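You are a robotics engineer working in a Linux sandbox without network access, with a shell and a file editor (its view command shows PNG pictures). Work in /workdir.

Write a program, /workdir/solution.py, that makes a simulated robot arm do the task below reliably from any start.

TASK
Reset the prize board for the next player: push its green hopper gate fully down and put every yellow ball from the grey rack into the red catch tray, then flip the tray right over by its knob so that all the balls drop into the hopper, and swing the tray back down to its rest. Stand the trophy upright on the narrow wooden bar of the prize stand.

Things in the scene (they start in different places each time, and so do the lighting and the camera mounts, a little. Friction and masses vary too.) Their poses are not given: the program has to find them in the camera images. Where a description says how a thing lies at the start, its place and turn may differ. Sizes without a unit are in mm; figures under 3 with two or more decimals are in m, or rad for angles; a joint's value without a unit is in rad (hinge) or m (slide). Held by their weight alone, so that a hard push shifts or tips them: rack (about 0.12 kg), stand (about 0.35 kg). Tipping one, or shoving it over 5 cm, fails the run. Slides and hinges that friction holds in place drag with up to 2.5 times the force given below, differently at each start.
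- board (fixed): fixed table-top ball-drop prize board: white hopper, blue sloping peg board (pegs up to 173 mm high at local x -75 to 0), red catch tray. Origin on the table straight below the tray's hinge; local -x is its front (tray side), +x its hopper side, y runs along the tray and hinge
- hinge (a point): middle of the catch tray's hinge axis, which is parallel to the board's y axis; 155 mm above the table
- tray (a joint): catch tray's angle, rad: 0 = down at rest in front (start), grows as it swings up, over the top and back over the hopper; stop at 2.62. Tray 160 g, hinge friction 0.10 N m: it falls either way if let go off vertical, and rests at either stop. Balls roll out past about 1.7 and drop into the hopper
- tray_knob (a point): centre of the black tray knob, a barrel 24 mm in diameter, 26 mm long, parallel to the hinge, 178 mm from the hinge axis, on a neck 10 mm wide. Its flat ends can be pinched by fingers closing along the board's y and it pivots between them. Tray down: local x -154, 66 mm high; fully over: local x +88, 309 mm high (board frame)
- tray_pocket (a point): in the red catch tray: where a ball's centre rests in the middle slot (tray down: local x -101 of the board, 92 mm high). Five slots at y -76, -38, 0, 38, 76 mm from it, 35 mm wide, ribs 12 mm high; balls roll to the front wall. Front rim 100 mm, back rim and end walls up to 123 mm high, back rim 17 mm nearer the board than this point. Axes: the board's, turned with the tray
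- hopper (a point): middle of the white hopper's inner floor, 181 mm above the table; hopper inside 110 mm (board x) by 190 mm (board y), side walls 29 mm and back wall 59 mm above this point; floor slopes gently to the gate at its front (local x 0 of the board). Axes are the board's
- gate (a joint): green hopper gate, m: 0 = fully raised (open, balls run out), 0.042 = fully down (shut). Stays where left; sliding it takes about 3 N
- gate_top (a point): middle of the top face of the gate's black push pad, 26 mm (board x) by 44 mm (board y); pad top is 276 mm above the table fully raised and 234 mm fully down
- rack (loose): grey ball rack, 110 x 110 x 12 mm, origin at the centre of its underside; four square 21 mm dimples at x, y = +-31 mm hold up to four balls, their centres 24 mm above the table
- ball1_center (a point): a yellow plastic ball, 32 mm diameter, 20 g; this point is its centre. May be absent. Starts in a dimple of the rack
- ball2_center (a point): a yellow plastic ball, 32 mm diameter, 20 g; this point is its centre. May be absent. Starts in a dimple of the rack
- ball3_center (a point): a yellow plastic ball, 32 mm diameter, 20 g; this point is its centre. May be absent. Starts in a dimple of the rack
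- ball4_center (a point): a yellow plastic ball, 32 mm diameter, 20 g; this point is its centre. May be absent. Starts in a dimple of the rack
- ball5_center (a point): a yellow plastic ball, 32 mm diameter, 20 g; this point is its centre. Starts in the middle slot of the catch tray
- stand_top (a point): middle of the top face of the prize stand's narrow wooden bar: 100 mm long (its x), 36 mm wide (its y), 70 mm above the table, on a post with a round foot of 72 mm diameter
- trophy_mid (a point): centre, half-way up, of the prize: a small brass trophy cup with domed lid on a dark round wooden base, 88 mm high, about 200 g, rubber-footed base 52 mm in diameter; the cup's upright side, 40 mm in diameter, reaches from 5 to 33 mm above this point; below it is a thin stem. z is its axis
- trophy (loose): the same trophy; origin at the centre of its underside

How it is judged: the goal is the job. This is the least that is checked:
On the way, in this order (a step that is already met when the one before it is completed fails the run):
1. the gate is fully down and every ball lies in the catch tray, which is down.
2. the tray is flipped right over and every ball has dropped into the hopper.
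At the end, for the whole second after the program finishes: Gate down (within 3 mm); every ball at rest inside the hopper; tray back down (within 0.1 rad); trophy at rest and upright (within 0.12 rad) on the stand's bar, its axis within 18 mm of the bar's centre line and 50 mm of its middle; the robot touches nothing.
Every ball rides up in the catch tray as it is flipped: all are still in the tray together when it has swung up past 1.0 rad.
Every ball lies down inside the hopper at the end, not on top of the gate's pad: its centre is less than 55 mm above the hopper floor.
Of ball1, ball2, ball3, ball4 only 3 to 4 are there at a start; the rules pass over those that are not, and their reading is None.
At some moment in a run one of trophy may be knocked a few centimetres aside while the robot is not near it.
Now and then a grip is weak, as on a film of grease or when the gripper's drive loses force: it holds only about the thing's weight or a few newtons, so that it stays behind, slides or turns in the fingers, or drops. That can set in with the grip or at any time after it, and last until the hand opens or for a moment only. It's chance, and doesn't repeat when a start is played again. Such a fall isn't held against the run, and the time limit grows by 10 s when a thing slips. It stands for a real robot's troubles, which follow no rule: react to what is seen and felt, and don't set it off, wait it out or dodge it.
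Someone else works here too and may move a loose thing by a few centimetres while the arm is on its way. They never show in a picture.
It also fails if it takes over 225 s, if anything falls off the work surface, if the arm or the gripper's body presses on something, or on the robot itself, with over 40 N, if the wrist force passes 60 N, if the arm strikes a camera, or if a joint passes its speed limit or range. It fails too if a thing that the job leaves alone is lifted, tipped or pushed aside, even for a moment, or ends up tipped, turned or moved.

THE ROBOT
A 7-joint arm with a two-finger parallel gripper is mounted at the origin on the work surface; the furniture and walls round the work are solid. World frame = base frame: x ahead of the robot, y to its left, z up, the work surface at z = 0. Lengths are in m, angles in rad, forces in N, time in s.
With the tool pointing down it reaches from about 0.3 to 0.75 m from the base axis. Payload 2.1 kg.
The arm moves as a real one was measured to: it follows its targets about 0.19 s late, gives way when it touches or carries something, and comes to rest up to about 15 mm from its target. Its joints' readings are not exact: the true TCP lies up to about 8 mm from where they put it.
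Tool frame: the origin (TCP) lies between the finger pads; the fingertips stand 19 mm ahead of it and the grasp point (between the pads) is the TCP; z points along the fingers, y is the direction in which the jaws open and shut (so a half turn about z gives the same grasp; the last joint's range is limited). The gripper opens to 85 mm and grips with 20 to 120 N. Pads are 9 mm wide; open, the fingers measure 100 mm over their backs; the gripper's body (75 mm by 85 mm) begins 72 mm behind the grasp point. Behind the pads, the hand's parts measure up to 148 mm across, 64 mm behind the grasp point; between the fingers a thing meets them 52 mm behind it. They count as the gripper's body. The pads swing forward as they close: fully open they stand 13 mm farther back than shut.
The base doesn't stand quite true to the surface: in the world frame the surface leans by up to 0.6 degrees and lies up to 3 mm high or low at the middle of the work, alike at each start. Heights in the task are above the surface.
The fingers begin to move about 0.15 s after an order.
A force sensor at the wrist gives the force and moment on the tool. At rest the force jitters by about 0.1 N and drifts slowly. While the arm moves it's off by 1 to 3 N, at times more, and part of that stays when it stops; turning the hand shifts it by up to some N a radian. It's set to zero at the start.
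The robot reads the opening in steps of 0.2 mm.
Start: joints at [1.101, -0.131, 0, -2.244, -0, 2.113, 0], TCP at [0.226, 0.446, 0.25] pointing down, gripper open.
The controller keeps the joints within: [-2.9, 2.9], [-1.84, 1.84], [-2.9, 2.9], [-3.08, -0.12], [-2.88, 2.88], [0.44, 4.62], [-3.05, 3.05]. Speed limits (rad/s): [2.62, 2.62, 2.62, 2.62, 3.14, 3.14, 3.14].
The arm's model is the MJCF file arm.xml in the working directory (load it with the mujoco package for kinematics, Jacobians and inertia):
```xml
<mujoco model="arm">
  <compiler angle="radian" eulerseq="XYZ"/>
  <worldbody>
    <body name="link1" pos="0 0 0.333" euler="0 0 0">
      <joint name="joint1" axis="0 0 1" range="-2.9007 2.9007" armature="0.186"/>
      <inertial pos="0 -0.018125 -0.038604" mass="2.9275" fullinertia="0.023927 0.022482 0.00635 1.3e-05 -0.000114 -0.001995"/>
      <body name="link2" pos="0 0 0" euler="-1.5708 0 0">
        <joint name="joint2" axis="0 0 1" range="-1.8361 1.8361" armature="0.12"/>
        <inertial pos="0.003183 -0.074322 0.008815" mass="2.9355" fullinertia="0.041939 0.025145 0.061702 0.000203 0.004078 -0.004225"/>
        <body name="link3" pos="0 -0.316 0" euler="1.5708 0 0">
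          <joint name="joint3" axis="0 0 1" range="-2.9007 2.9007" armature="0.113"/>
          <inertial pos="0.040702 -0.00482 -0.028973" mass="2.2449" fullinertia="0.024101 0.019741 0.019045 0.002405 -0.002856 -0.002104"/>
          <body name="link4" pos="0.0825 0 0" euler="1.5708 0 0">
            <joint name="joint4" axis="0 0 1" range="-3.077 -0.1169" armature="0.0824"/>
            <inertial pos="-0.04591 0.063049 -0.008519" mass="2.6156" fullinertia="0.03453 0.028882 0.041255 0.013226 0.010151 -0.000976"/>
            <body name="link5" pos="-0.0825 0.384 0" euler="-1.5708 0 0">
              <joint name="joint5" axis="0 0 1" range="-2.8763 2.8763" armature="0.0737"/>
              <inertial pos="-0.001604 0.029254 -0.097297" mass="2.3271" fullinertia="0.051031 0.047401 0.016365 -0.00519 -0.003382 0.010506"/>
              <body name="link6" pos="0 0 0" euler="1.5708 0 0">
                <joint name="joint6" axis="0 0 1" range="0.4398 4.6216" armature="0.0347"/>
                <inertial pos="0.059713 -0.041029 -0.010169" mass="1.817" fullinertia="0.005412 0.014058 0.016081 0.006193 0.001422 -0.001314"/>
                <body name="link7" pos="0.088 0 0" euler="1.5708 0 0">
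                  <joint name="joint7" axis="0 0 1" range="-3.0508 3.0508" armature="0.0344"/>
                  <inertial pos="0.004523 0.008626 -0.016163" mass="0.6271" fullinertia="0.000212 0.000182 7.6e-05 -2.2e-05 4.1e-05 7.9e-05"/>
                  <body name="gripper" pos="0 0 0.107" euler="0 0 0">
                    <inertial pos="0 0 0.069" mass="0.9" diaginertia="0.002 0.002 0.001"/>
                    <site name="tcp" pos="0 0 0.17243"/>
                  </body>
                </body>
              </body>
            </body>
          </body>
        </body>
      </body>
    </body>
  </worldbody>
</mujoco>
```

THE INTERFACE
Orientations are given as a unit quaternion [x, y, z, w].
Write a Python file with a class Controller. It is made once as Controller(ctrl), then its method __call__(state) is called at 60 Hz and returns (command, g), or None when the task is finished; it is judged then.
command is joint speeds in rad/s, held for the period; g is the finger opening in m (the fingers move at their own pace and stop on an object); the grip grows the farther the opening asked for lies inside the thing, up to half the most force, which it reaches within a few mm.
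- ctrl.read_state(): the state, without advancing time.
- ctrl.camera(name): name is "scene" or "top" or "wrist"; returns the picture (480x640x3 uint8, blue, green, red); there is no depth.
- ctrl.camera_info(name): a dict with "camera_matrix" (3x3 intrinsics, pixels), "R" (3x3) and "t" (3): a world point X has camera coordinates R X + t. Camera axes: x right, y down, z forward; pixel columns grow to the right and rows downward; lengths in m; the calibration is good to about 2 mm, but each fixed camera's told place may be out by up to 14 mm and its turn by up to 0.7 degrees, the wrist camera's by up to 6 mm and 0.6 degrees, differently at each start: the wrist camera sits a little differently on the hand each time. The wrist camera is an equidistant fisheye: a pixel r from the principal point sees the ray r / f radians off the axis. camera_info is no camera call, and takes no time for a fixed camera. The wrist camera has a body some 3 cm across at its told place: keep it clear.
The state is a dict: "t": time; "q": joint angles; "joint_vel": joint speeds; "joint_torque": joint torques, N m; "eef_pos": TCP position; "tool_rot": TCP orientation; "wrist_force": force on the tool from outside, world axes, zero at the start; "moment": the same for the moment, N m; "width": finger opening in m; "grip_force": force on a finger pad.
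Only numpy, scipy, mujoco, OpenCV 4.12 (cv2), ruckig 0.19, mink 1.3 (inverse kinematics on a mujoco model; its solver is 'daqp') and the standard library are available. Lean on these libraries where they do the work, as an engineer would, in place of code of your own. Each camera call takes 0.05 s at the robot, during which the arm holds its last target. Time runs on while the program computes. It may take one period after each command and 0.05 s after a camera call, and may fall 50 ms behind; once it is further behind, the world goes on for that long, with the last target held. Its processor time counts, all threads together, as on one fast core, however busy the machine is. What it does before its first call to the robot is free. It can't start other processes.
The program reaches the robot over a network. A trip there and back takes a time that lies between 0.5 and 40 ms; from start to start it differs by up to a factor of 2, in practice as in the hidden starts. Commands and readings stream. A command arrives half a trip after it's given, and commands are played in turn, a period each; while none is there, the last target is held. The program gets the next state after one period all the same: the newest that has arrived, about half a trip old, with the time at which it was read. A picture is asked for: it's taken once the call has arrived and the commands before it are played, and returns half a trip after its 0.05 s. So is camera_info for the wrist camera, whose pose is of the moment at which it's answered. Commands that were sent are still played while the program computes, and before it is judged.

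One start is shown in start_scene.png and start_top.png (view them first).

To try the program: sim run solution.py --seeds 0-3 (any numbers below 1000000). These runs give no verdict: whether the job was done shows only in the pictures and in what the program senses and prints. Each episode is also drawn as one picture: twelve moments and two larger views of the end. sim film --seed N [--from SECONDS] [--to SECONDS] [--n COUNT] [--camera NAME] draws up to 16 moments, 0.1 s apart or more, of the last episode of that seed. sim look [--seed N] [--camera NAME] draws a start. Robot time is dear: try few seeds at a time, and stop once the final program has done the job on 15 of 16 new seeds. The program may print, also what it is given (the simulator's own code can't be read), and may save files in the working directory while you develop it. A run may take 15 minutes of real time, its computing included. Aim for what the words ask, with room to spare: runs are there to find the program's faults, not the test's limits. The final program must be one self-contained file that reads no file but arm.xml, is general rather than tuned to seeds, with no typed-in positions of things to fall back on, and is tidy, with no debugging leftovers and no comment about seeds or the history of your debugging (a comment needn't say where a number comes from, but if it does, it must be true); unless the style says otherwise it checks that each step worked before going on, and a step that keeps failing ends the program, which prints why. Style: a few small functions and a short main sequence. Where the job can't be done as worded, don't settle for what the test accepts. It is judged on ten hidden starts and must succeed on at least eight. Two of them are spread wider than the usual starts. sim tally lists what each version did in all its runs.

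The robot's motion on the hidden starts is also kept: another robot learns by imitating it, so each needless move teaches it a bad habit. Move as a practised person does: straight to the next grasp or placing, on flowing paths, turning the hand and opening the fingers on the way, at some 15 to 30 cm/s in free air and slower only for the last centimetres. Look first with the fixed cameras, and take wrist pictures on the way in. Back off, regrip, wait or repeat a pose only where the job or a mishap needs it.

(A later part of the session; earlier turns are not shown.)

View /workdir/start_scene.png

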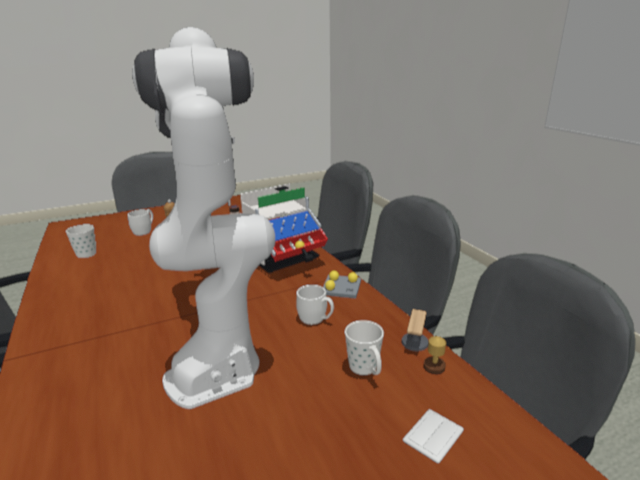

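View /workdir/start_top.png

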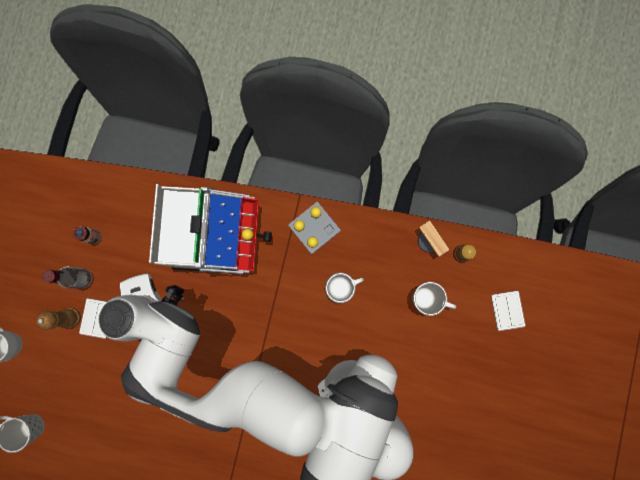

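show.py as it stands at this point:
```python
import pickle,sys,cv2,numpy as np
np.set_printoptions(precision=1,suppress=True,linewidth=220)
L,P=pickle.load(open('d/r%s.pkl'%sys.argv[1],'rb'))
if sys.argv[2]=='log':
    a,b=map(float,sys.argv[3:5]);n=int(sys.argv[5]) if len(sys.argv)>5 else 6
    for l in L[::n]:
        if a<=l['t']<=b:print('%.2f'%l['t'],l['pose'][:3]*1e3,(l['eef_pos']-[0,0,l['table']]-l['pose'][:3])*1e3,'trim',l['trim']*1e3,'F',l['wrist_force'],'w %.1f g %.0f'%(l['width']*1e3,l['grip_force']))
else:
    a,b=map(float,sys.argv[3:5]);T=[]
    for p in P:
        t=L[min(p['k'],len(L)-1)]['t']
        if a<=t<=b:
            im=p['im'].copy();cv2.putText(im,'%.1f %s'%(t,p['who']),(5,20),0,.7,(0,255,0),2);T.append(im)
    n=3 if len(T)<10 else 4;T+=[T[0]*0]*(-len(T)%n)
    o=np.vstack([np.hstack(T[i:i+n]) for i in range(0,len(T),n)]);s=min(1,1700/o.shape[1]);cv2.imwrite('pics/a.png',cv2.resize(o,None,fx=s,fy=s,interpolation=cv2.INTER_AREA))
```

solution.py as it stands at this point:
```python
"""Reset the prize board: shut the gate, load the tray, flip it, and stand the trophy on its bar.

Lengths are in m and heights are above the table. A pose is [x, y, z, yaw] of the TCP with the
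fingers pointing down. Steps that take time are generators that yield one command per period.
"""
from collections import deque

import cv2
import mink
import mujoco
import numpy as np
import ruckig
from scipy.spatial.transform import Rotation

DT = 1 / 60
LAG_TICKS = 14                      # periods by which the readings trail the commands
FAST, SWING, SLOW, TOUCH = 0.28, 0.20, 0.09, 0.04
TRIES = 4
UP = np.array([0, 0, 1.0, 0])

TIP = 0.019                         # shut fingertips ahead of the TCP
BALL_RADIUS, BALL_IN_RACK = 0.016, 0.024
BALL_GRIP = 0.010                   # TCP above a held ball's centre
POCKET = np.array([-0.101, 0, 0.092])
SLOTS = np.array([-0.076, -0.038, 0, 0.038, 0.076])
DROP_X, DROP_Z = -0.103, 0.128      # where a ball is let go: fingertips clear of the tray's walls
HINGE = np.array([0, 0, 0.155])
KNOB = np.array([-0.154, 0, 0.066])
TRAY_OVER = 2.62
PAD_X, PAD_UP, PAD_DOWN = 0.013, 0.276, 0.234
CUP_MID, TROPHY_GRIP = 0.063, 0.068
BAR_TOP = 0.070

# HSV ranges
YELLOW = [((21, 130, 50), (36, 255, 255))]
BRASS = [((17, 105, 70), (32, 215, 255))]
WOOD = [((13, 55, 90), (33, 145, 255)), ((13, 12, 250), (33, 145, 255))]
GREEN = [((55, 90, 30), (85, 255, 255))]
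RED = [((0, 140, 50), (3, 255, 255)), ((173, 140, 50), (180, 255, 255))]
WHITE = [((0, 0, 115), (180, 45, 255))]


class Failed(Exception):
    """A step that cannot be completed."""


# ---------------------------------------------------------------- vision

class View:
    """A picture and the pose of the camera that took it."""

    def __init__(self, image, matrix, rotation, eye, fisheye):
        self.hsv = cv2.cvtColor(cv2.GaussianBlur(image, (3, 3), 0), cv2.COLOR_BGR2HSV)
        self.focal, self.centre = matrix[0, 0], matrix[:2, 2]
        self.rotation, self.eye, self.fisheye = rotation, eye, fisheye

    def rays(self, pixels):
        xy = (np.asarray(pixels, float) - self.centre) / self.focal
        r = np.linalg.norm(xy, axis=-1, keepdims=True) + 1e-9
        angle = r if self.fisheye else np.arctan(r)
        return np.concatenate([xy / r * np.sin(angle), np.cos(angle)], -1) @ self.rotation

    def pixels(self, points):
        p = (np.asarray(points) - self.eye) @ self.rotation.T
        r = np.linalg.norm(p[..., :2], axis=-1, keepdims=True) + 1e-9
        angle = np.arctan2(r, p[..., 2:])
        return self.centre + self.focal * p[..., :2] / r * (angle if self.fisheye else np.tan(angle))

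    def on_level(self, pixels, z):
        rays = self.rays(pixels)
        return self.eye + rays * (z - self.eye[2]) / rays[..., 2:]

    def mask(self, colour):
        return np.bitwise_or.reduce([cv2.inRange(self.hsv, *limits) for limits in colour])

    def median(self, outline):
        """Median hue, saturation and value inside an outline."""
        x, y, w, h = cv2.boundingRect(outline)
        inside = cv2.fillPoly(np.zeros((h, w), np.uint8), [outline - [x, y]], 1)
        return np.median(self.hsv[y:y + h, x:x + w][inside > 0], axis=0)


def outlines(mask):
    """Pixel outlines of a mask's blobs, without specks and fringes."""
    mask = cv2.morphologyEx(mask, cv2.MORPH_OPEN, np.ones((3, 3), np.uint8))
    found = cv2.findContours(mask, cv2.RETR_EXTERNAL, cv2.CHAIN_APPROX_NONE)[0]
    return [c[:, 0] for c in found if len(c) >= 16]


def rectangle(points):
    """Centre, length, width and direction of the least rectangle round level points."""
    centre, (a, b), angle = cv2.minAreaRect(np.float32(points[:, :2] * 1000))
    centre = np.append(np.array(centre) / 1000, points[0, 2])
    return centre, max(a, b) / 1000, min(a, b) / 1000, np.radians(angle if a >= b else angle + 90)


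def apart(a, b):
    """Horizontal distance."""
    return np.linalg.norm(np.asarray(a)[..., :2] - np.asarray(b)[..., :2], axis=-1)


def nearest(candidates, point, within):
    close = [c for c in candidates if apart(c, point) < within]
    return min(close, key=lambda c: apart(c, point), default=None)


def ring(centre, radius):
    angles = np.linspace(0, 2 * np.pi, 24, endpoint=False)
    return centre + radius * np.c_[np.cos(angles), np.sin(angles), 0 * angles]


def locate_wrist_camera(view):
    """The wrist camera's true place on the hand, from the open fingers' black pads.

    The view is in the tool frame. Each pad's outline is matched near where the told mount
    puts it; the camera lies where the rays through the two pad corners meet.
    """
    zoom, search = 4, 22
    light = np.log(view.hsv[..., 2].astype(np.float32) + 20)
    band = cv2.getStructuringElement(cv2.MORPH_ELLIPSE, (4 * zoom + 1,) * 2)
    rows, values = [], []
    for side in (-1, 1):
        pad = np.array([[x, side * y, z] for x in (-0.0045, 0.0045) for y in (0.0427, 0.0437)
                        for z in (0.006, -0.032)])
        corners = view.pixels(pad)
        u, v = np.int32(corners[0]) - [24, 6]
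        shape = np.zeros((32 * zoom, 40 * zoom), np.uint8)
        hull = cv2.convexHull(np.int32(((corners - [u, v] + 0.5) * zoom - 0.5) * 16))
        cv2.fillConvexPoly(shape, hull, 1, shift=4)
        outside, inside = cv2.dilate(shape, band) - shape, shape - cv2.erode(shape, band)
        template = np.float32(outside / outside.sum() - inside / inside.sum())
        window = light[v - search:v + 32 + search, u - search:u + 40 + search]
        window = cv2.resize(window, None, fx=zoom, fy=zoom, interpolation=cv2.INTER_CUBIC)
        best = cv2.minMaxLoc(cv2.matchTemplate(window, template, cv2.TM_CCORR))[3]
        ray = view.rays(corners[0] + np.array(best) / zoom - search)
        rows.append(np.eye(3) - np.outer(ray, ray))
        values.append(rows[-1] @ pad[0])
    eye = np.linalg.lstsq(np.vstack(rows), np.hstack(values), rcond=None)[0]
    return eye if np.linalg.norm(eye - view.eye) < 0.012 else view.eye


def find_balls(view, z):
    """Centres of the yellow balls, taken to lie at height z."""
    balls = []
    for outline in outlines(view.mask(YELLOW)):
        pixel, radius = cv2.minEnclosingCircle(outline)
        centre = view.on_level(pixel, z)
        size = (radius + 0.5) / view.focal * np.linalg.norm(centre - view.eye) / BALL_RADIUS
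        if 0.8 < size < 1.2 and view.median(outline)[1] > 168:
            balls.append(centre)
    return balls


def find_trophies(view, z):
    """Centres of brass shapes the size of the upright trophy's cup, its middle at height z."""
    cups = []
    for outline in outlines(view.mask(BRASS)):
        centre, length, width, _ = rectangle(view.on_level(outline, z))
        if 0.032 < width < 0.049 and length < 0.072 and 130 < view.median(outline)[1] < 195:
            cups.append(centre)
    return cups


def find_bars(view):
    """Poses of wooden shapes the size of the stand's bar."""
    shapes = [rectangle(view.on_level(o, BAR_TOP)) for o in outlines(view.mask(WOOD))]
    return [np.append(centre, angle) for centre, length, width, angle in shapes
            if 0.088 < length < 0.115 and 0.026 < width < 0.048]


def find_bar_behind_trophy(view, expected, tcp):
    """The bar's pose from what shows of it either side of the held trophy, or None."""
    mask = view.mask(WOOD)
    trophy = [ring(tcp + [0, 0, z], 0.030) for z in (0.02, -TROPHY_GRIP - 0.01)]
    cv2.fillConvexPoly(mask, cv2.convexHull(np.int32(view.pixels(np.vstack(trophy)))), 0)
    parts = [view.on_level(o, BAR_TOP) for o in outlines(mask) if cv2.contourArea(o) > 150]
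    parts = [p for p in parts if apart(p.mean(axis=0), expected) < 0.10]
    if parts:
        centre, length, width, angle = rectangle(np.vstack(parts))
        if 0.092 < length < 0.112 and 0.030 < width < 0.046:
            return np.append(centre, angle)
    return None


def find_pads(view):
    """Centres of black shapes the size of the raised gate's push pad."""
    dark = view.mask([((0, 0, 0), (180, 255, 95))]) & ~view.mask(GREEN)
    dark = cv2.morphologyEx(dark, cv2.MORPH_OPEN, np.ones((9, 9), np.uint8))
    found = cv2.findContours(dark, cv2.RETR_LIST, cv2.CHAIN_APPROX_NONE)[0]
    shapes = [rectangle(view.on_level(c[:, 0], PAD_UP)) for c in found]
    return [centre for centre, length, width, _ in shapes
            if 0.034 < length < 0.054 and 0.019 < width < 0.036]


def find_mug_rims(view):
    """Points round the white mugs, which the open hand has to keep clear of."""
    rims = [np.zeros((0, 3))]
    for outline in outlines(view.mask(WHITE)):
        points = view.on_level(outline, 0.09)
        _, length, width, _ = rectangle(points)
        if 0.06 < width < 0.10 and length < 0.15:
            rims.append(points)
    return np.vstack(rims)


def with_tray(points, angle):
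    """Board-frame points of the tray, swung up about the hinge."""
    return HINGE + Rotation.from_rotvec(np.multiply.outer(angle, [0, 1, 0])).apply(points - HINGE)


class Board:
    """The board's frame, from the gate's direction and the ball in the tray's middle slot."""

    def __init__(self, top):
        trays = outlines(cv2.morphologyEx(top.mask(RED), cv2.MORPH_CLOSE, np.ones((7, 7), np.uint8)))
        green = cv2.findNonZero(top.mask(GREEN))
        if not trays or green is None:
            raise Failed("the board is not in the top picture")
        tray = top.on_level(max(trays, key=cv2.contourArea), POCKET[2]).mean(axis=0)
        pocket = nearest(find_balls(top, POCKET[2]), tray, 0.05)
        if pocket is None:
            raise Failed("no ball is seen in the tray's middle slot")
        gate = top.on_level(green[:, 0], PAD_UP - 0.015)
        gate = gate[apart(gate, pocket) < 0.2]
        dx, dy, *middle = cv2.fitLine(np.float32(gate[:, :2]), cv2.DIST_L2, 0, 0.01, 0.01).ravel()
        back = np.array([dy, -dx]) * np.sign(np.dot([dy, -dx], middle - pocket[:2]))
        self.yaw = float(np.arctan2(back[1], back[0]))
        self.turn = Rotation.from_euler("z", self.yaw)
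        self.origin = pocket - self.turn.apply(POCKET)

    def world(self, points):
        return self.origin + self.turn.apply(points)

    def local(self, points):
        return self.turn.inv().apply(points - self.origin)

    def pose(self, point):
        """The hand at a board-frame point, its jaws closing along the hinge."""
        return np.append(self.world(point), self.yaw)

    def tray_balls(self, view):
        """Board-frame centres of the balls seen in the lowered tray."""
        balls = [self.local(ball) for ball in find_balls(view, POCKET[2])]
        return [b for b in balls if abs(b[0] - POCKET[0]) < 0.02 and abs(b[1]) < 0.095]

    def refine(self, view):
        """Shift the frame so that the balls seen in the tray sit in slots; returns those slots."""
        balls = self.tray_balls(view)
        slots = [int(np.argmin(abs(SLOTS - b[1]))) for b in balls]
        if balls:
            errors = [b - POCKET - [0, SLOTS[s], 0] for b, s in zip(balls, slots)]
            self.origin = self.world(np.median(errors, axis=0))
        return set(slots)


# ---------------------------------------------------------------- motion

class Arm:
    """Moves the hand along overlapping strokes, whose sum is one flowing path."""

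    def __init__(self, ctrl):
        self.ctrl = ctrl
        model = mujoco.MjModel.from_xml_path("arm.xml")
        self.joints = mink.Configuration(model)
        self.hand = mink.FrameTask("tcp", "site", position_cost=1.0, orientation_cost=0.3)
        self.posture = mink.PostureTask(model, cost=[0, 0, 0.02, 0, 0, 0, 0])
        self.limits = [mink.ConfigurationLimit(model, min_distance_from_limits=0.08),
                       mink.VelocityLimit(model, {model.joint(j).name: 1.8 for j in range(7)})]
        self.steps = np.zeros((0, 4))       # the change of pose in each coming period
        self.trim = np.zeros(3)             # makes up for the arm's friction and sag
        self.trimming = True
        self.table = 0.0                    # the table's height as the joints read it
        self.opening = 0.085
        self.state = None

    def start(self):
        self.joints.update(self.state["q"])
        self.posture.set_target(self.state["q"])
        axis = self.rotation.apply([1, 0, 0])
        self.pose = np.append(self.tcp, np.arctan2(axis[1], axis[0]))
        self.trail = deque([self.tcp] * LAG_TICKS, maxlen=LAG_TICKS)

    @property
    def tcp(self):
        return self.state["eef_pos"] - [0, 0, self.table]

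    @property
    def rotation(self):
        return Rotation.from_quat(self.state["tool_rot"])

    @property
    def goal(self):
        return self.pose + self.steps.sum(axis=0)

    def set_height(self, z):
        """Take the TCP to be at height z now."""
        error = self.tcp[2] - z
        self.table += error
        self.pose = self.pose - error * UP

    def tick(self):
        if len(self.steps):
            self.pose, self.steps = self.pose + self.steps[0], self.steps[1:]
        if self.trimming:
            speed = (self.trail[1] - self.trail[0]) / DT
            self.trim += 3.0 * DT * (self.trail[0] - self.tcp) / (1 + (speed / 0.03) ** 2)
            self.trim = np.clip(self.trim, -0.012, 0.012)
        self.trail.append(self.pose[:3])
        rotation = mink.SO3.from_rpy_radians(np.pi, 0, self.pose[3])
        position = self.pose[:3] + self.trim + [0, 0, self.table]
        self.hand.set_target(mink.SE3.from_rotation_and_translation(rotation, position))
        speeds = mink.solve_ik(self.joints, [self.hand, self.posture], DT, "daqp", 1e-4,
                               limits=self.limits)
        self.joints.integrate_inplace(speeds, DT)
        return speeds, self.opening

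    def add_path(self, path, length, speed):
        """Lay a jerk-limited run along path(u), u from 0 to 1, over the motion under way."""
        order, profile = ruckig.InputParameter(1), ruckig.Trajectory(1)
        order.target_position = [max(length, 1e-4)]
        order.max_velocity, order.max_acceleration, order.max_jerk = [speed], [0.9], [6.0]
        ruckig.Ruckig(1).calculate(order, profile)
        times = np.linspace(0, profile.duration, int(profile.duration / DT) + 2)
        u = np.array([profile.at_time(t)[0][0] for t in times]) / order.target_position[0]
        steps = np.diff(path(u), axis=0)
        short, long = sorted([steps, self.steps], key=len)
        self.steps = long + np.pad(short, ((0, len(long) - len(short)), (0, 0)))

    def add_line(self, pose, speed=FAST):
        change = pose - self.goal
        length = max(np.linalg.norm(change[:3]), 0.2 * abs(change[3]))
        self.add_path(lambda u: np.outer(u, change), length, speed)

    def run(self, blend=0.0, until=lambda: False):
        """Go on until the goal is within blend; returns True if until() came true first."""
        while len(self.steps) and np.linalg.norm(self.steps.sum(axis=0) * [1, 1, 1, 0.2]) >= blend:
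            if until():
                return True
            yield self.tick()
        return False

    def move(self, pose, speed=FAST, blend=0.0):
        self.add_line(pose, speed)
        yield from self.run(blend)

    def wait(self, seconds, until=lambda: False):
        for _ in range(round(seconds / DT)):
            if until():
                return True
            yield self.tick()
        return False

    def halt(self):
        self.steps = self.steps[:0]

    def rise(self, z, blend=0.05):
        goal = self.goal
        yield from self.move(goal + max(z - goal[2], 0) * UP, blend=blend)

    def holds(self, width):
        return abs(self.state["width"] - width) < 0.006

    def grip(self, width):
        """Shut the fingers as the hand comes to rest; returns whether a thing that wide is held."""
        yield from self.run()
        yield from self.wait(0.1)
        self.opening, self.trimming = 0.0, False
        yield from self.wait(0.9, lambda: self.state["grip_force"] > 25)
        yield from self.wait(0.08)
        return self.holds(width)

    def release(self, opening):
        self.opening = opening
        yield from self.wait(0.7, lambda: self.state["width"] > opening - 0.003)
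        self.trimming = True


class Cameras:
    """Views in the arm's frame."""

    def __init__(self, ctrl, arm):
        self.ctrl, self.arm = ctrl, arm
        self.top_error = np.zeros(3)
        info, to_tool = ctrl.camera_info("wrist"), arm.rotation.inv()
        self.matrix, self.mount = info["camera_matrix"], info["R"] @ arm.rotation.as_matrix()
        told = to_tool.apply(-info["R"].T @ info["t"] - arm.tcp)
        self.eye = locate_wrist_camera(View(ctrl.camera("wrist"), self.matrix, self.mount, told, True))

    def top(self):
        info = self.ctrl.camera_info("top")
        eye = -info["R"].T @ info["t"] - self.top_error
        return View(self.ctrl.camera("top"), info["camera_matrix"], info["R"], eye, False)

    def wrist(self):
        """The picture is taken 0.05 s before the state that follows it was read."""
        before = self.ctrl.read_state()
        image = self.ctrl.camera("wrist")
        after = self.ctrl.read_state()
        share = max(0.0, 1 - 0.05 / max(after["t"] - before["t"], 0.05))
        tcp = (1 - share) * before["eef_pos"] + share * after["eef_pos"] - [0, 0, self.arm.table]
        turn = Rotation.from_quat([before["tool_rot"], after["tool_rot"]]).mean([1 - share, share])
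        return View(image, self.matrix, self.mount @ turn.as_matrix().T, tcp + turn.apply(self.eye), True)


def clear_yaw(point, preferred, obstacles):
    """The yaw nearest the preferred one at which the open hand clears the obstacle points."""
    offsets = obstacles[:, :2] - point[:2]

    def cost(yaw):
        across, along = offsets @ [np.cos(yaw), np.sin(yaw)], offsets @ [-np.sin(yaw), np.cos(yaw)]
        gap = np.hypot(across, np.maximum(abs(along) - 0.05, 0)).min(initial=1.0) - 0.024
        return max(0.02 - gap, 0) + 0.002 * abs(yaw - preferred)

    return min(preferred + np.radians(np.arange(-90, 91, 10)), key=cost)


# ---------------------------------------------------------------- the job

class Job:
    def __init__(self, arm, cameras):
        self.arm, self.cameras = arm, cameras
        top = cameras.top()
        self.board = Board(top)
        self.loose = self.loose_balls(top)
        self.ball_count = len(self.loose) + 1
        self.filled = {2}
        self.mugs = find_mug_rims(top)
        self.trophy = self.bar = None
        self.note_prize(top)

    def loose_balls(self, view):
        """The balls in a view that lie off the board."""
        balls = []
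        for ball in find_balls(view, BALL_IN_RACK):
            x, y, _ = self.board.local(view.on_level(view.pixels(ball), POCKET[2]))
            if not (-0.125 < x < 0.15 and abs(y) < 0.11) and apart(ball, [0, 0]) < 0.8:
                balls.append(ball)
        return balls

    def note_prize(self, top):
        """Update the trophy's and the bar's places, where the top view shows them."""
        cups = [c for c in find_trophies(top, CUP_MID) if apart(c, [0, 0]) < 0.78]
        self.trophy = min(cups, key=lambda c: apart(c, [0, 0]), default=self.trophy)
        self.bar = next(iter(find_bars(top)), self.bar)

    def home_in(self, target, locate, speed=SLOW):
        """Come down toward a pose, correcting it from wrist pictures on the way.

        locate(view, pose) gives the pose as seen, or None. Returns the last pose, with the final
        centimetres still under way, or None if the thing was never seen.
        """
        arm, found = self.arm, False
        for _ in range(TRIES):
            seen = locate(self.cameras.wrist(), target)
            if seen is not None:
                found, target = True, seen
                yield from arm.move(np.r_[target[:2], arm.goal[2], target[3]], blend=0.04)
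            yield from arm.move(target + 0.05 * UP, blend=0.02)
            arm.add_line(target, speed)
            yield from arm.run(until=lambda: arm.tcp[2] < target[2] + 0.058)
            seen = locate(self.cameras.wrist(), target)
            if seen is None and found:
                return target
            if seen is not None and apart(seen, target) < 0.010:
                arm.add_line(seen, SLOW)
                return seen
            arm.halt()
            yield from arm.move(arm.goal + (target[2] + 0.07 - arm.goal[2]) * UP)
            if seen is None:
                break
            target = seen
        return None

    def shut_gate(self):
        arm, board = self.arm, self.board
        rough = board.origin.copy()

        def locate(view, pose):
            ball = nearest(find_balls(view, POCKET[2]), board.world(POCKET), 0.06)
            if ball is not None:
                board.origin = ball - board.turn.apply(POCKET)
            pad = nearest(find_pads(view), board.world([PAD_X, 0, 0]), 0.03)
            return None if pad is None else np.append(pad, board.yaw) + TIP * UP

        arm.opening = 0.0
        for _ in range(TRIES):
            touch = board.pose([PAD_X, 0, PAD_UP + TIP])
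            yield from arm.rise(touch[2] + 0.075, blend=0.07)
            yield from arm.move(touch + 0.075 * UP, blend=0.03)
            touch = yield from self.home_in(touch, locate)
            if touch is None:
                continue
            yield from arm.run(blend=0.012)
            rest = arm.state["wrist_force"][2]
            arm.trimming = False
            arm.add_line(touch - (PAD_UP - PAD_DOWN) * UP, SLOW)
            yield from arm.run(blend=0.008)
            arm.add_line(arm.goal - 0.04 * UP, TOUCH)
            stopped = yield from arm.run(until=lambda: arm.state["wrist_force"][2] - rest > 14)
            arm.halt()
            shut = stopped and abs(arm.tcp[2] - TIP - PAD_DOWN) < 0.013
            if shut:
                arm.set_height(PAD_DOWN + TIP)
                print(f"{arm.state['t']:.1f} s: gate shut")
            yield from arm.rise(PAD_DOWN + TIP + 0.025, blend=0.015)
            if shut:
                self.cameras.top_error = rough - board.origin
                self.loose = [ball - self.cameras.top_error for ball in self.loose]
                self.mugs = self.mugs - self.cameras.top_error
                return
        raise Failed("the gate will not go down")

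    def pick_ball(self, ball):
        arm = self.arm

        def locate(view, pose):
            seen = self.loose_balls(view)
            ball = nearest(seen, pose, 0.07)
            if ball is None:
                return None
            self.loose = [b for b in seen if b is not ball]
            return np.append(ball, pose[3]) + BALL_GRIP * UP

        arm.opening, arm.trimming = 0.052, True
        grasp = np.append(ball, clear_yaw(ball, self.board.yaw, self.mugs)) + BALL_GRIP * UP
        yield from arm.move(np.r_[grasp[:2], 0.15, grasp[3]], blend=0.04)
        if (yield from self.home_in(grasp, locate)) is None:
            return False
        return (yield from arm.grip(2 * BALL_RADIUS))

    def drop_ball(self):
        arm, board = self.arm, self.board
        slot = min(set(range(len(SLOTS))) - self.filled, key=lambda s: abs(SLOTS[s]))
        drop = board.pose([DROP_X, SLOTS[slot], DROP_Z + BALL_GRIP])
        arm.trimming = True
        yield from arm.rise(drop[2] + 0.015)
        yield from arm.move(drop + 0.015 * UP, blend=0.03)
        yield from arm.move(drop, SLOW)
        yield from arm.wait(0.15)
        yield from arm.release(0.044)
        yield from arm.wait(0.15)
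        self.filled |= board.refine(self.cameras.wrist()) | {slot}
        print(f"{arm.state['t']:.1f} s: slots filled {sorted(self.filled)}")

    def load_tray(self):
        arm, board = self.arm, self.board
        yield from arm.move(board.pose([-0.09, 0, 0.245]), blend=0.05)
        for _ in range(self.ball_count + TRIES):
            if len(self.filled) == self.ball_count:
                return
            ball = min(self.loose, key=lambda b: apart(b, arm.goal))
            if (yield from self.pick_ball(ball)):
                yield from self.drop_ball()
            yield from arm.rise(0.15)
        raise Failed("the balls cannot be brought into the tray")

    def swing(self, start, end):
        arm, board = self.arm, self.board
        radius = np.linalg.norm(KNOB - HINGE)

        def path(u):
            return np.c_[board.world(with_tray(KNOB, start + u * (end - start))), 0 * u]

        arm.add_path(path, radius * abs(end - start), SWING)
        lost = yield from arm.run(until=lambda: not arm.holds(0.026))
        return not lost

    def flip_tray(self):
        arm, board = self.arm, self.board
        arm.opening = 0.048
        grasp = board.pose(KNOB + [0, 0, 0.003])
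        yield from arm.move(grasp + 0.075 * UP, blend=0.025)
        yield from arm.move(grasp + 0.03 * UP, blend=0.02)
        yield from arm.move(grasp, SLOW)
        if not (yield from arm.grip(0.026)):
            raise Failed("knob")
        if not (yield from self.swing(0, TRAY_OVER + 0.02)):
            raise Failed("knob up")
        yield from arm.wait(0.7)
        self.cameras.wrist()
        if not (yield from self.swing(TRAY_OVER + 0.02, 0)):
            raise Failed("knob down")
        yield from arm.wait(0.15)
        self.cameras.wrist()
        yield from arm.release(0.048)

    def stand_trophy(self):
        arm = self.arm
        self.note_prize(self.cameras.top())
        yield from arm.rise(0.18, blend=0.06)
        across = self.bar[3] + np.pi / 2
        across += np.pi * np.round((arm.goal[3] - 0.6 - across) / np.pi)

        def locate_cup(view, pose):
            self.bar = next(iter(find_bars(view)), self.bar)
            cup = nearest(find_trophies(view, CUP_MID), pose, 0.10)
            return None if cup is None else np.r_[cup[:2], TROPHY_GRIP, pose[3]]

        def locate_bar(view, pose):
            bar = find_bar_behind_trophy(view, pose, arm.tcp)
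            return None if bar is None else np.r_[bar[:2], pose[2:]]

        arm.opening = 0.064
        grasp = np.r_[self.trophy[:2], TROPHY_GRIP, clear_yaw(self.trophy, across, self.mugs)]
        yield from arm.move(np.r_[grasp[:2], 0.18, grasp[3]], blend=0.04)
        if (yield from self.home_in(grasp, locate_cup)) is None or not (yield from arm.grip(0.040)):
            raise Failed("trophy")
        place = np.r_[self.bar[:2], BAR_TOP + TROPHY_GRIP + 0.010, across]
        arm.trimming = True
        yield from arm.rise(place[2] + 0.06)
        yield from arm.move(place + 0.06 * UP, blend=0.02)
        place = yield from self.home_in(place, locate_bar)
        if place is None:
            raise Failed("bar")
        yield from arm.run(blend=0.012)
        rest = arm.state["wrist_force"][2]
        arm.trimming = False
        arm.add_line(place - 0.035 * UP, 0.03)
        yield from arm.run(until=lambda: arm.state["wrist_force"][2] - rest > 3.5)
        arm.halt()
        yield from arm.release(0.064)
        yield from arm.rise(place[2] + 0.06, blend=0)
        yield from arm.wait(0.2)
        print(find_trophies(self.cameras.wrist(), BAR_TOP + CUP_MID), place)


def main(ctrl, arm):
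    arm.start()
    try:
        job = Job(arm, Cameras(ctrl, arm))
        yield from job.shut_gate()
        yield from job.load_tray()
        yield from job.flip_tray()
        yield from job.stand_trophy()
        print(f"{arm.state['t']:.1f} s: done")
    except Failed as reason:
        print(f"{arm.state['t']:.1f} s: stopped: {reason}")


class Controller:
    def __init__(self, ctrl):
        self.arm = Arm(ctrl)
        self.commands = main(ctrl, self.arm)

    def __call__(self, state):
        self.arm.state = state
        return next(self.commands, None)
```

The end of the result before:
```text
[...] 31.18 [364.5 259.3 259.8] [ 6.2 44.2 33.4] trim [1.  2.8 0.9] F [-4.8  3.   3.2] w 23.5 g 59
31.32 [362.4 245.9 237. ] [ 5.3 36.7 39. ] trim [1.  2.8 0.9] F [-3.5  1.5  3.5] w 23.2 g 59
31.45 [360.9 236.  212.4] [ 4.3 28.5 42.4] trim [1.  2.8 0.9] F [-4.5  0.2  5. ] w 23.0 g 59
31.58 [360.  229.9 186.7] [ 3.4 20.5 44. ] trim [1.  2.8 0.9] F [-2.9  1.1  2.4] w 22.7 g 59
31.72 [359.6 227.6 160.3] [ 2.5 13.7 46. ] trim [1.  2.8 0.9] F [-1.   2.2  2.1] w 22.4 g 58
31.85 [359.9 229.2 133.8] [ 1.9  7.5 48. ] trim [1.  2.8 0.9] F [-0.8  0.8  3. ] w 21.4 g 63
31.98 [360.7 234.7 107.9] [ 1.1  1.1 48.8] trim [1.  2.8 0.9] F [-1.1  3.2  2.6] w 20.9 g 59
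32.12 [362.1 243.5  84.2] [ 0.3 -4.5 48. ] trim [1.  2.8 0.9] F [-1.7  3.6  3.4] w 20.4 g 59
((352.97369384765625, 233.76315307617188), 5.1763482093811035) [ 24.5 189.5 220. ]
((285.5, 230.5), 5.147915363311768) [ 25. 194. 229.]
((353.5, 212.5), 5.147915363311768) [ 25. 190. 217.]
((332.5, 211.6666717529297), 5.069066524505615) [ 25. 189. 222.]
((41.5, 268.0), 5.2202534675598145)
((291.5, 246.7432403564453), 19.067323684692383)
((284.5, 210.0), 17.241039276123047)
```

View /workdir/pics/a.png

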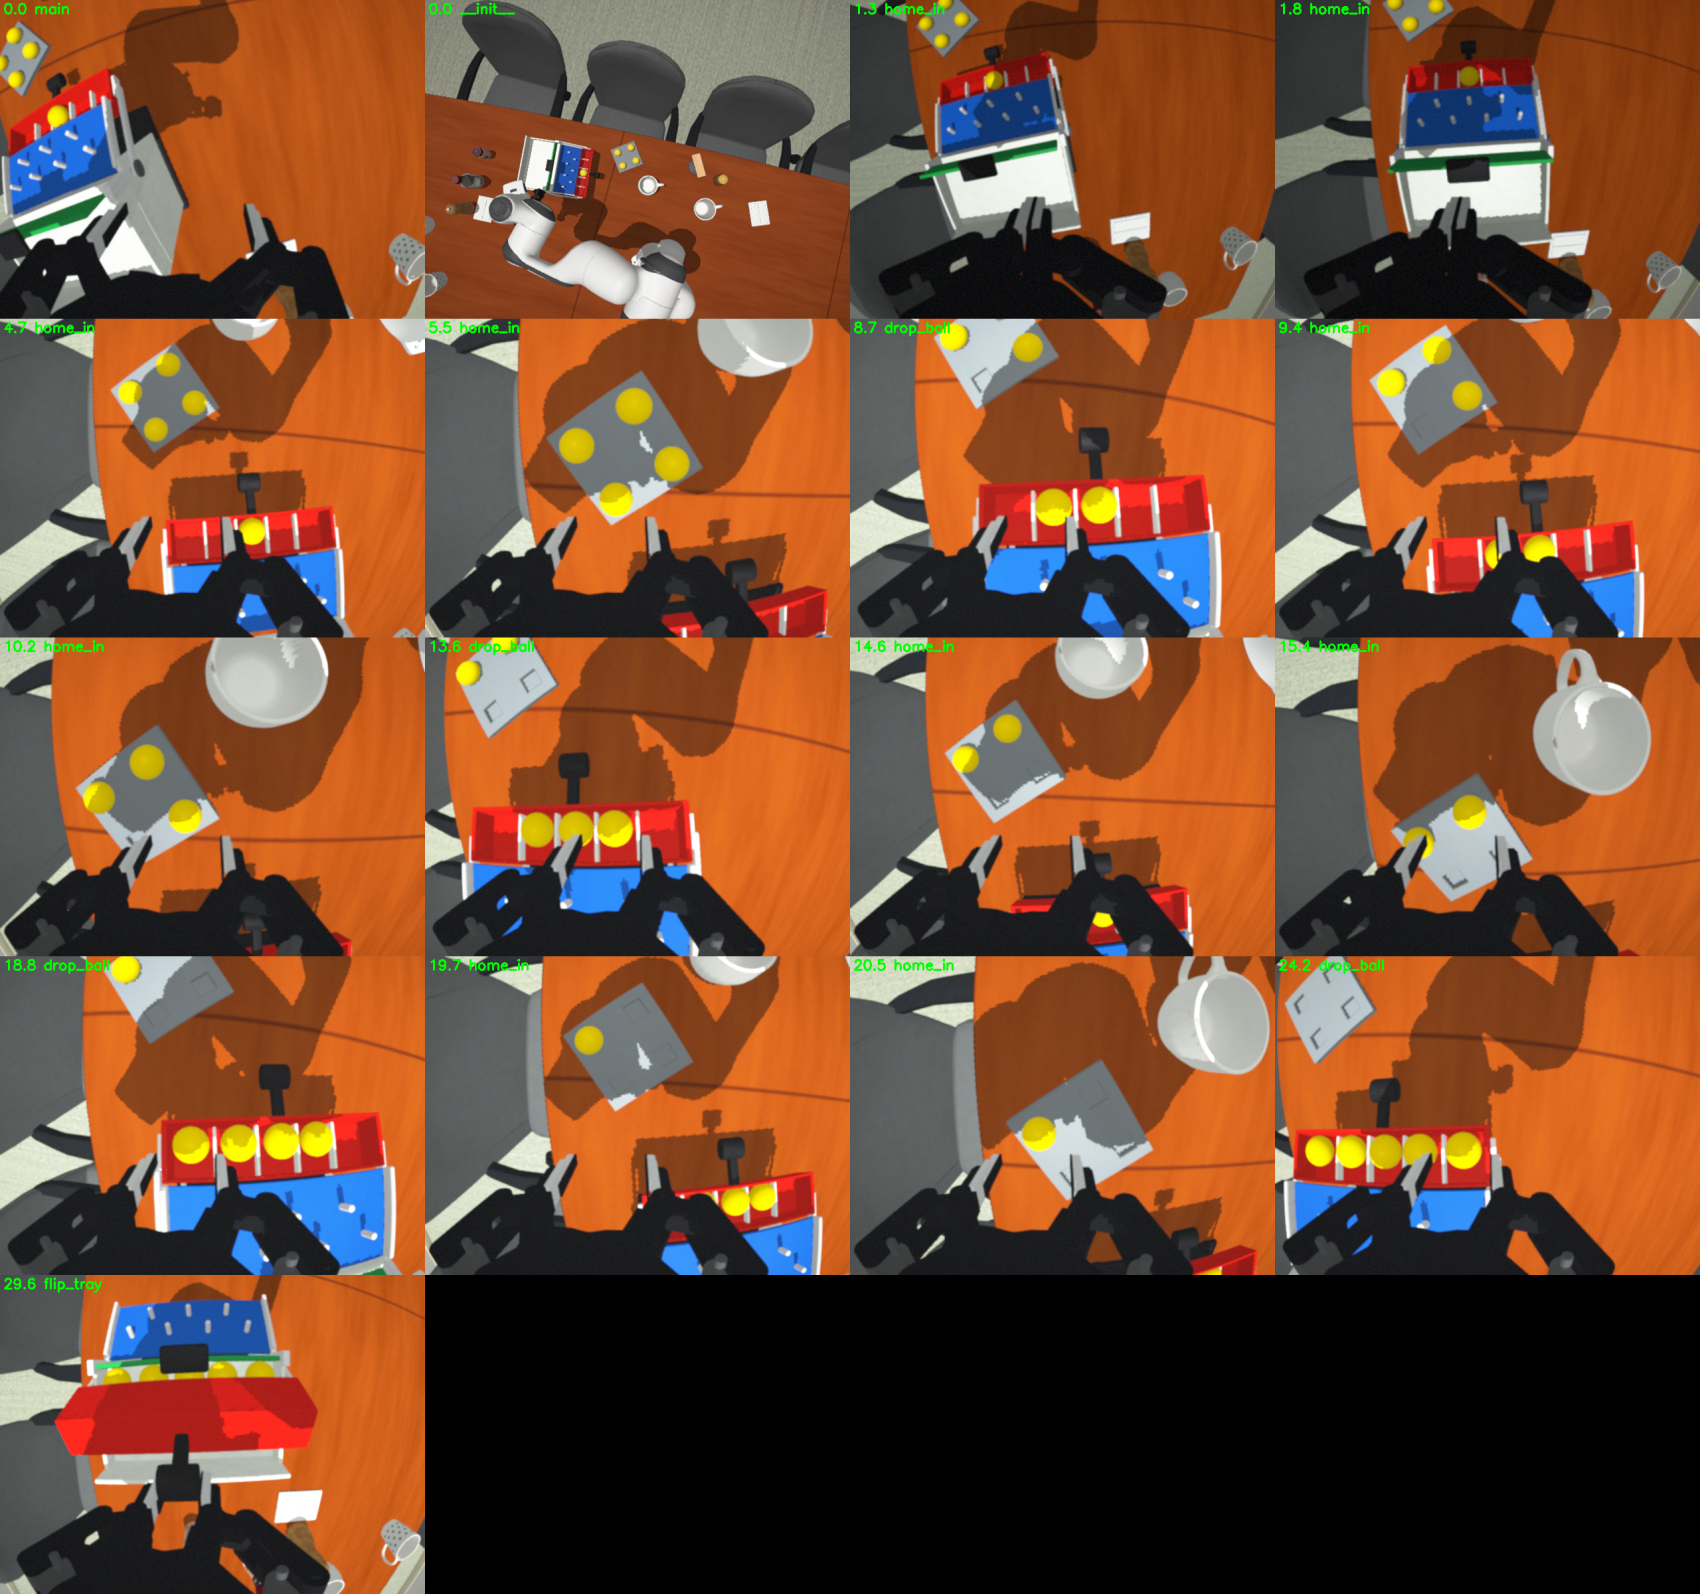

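```bash
cd /workdir; sim film --seed 0 --from 25.9 --to 32.3 --n 16 --camera wrist
```

```text
picture: /workdir/pics/part_0_0.png
```

View /workdir/pics/part_0_0.png

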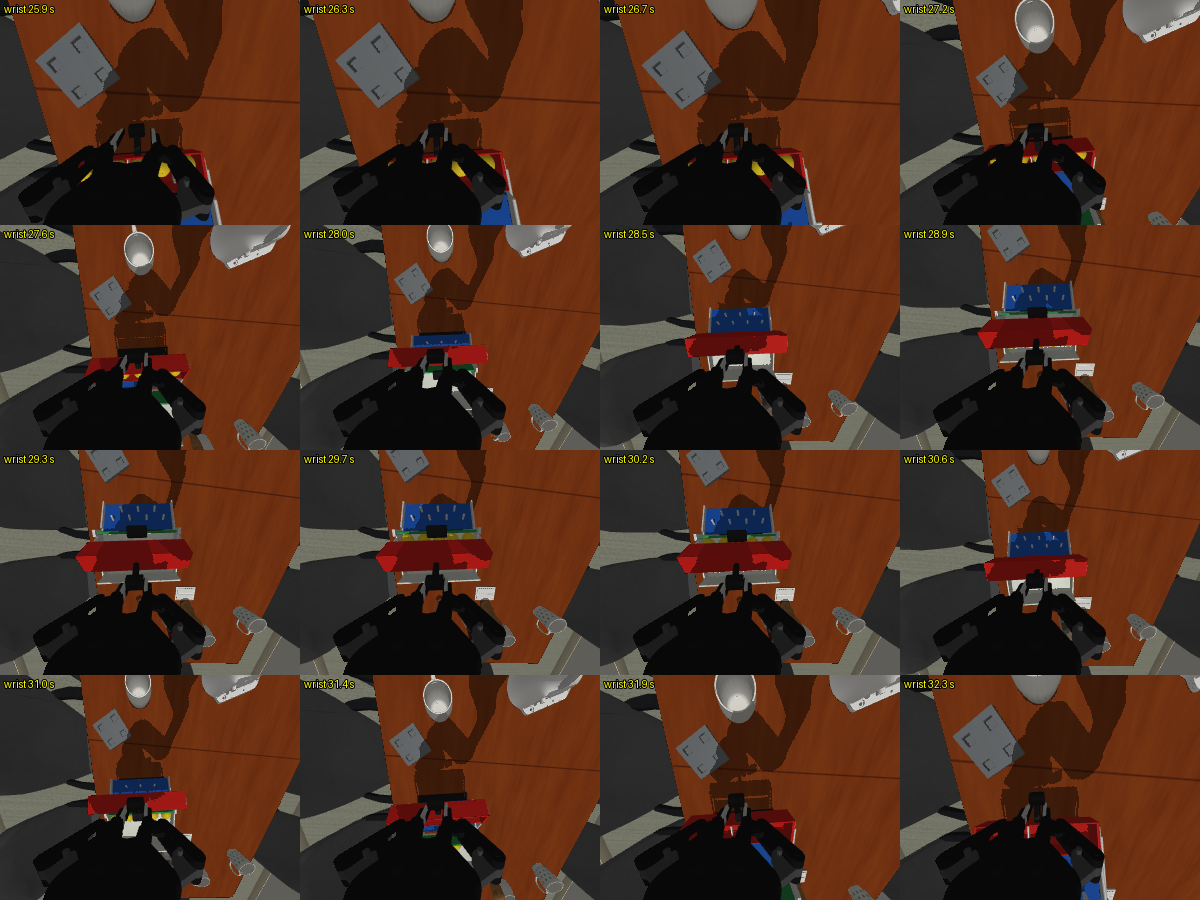

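```bash
cd /workdir; python - <<'E'
s=open('solution.py').read()
a=s.index('        trays = outlines(');b=s.index('        dx, dy, *middle')
s=s[:a]+'''        green = cv2.findNonZero(top.mask(GREEN))
        if green is None:
            raise Failed("the gate is not in the top picture")
        gate = top.on_level(green[:, 0], PAD_UP - 0.015)
        gate = gate[apart(gate, np.median(gate, axis=0)) < 0.15]
        pocket = nearest(find_balls(top, POCKET[2]), gate.mean(axis=0), 0.15)
        if pocket is None:
            raise Failed("no ball is seen in the tray's middle slot")
'''+s[b:]
s=s.replace('''        if self.trimming:
            speed = (self.trail[1] - self.trail[0]) / DT
            self.trim += 3.0 * DT * (self.trail[0] - self.tcp) / (1 + (speed / 0.03) ** 2)
            self.trim = np.clip(self.trim, -0.012, 0.012)
''','''        travel = self.pose[:3] - self.trail[0]
        if apart(travel, [0, 0]) > 0.02:
            self.trim *= 1 - 3.0 * DT
        elif self.trimming and apart(travel, [0, 0]) < 0.006:
            error = (self.trail[0] - self.tcp) * [1, 1, abs(travel[2]) < 0.01]
            self.trim = np.clip(self.trim + 2.5 * DT * error, -0.012, 0.012)
''')
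open('solution.py','w').write(s)
E
cat > exp.py <<'E'
def main(ctrl, arm):
    arm.start()
    job = Job(arm, Cameras(ctrl, arm)); board=job.board
    yield from job.shut_gate()
    arm.opening=.048;arm.trimming=True
    yield from arm.move(board.pose([-0.09, 0, 0.245]), blend=0.05)
    yield from arm.move(board.pose([-0.12, 0, 0.15]))
    yield from arm.wait(.4)
    board.refine(job.cameras.wrist())
    for g,dz in((.0245,0),(.023,0),(.0245,-.006),(0,-.006)):
        grasp = board.pose(KNOB + [0, 0, dz]);arm.trimming=True
        yield from arm.move(grasp + 0.05 * UP)
        yield from arm.move(grasp, SLOW)
        yield from arm.wait(.4)
        arm.opening=g;arm.trimming=False
        yield from arm.wait(.7)
        e0=board.local(arm.tcp)-board.local(arm.pose[:3]);out=[]
        def rep():
            job.cameras.wrist();print(g,dz,'%.1f'%arm.state['t'],np.round((board.local(arm.tcp)-board.local(arm.pose[:3]))*1e3,1),'w %.1f g %.0f'%(arm.state['width']*1e3,arm.state['grip_force']),np.round(board.turn.inv().apply(arm.state['wrist_force']),1),np.round(board.turn.inv().apply(arm.state['moment']),2))
        rep()
        for a,b in((0,2.64),(2.64,0)):
            arm.add_path(lambda u:np.c_[board.world(with_tray(KNOB,a+u*(b-a))),0*u],.47,SWING)
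            yield from arm.wait(1.3);rep()
            yield from arm.run();yield from arm.wait(.5);rep()
        yield from arm.release(.048)
E
cat solution.py exp.py tail.py > dev.py; sim run dev.py --seeds 1-2
```

```text
seed 1: ran (45.62 s, 0.11 s of it while the program computed)
  peaks (forces smoothed over 0.04 s; joint_speed as a share of its limit): {'wrist_N': 14.32, 'joint_speed': 0.41}; upsets: ['trophy knocked at 31.9 s']
  printed:
       1.6 locate h=72 [ 18.4 -30.   -0. ]
       2.3 locate h=57 [-0.3 -7.1  0. ]
    3.5 s: gate shut
    0.0245 0 8.2 [-0.   0.1 -0.4] w 25.2 g 32 [-0.4  3.2  4.3] [0.87 0.35 0.07]
    0.0245 0 9.5 [-30.1   1.3 -48.5] w 25.2 g 31 [-3.1  3.1 -3.5] [ 0.48  1.62 -0.28]
    0.0245 0 11.5 [-2.9  1.5  4.9] w 25.1 g 31 [1.  0.3 4.1] [-0.12  0.27 -0.03]
    0.0245 0 12.9 [40.6  1.7 25. ] w 25.1 g 35 [3.2 2.4 4. ] [ 0.97 -1.18  0.56]
    0.0245 0 14.9 [0.5 0.3 2.3] w 25.1 g 30 [ 2.2 -0.4  1.8] [-0.16 -0.71  0.2 ]
    0.023 0 17.8 [0.1 0.2 1. ] w 24.2 g 59 [3.  2.  1.1] [ 0.24 -0.63  0.09]
    0.023 0 19.2 [-29.5   1.2 -52.3] w 24.2 g 60 [-3.1  5.  -5.9] [ 0.44  1.66 -0.3 ]
    0.023 0 21.2 [-9.2  1.6  5. ] w 24.2 g 65 [-1.4  0.1  4.7] [-0.24  1.39 -0.02]
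    0.023 0 22.6 [45.5  1.8 24.3] w 24.2 g 64 [4.9 3.9 3.7] [ 0.9  -1.84  0.43]
    0.023 0 24.6 [-1.7  0.3  4.3] w 24.2 g 61 [0.4 0.7 3.9] [ 0.04 -0.67  0.23]
    0.0245 -0.006 27.5 [0.1 0.4 0.7] w 25.2 g 37 [0.7 0.3 0.1] [-0.14  0.04  0.1 ]
    0.0245 -0.006 28.8 [-26.2   1.5 -50.8] w 25.2 g 41 [-2.1  3.8 -4.6] [ 0.53  1.52 -0.39]
    0.0245 -0.006 30.8 [-6.4  1.8 -0.1] w 25.2 g 39 [-1.  -0.4  1.6] [-0.43  0.87 -0.05]
    0.0245 -0.006 32.2 [43.5  2.1 19.6] w 25.2 g 43 [5.1 4.6 0.9] [ 0.76 -1.77  0.59]
    0.0245 -0.006 34.2 [0.1 0.4 2.7] w 25.2 g 35 [ 1.9 -0.3  2.3] [-0.17 -0.73  0.17]
    0 -0.006 37.1 [0.2 0.4 0.9] w 24.7 g 65 [2.1 2.2 0.6] [ 0.12 -0.37  0.12]
    0 -0.006 38.5 [-26.1   1.6 -54. ] w 24.7 g 68 [-1.   3.6 -6.9] [ 0.29  1.4  -0.34]
    0 -0.006 40.5 [-12.3   1.8  -0.1] w 24.7 g 68 [-3.   0.1  2.4] [-0.43  1.77 -0.04]
    0 -0.006 41.8 [47.7  2.2 18.8] w 24.7 g 72 [6.5 5.  0.1] [ 0.73 -2.41  0.49]
    0 -0.006 43.8 [-1.3  0.4  4.7] w 24.7 g 64 [0.7 0.7 3.8] [ 0.01 -0.74  0.18]
    d/r5993.pkl table 3.8
seed 2: ran (45.1 s, 0.06 s of it while the program computed)
  peaks (forces smoothed over 0.04 s; joint_speed as a share of its limit): {'wrist_N': 13.17, 'joint_speed': 0.29}; upsets: ['trophy knocked at 37.8 s']
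  printed:
       1.5 locate h=72 [-12.1 -18.3  -0. ]
       2.0 locate h=58 [ 2.  -3.4  0. ]
    3.3 s: gate shut
    0.0245 0 7.9 [-0.9  0.6  0.9] w 25.2 g 32 [-3.8  3.4  5.2] [0.53 1.1  0.07]
    0.0245 0 9.3 [-30.3   0.8 -46.7] w 25.2 g 32 [-4.9  1.5 -3.9] [-0.06  1.86 -0.39]
    0.0245 0 11.3 [-2.3  1.4  3. ] w 25.1 g 31 [0.2 2.  3.5] [ 0.11  0.29 -0.04]
    0.0245 0 12.6 [46.8  1.1 28.5] w 25.1 g 33 [0.5 6.1 5.8] [ 1.34 -0.92  0.48]
    0.0245 0 14.6 [1.4 0.8 4.4] w 25.1 g 27 [2.2 1.4 2.6] [ 0.05 -0.79  0.16]
    0.023 0 17.5 [-0.3  0.6  1.4] w 24.2 g 57 [-0.5  3.2  1.8] [0.27 0.15 0.04]
    0.023 0 18.9 [-30.2   0.7 -50.3] w 24.2 g 59 [-4.8  2.7 -6.5] [-0.07  2.04 -0.38]
    0.023 0 20.9 [-7.7  1.5  3.9] w 24.2 g 64 [-1.5  1.8  4.2] [ 0.03  1.16 -0.07]
    0.023 0 22.2 [51.2  1.2 28.2] w 24.2 g 60 [2.9 6.5 4.9] [ 1.35 -1.53  0.31]
    0.023 0 24.2 [-1.4  0.8  5.4] w 24.2 g 56 [0.2 1.8 3.5] [ 0.07 -0.58  0.18]
    0.0245 -0.006 27.1 [-0.3  1.   0.7] w 25.2 g 35 [-0.6  1.1 -0.1] [-0.21  0.13  0.  ]
    0.0245 -0.006 28.5 [-28.    1.1 -48.2] w 25.2 g 41 [-4.7  2.  -5.3] [-0.14  1.81 -0.47]
    0.0245 -0.006 30.4 [-4.7  1.7  0.1] w 25.2 g 37 [-1.   1.6  2. ] [-0.11  0.67 -0.08]
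    0.0245 -0.006 31.8 [48.1  1.4 24.9] w 25.2 g 38 [1.7 5.7 4.1] [ 1.27 -1.24  0.47]
    0.0245 -0.006 33.8 [0.9 0.9 4.5] w 25.2 g 32 [1.9 1.6 2.7] [ 0.05 -0.75  0.13]
    0 -0.006 36.7 [0.  0.9 1.1] w 24.5 g 64 [ 0.4  2.6 -0.3] [-0.06 -0.1  -0.04]
    0 -0.006 38.1 [-27.9   1.1 -51.8] w 24.5 g 69 [-3.8  3.6 -5.9] [-0.19  1.76 -0.42]
    0 -0.006 40.0 [-11.4   1.8   0.9] w 24.5 g 73 [-3.1  2.2  3. ] [-0.08  1.62 -0.1 ]
    0 -0.006 41.4 [53.6  1.5 24.4] w 24.5 g 69 [4.7 8.1 3.3] [ 1.29 -1.95  0.31]
    0 -0.006 43.4 [-0.1  0.9  6.5] w 24.5 g 59 [0.2 2.1 4. ] [ 0.14 -0.74  0.16]
    d/r9082.pkl table 3.5
seed 1 drawn, picture: /workdir/pics/film_20_1.png
seed 2 drawn, picture: /workdir/pics/film_20_2.png
2 run
```

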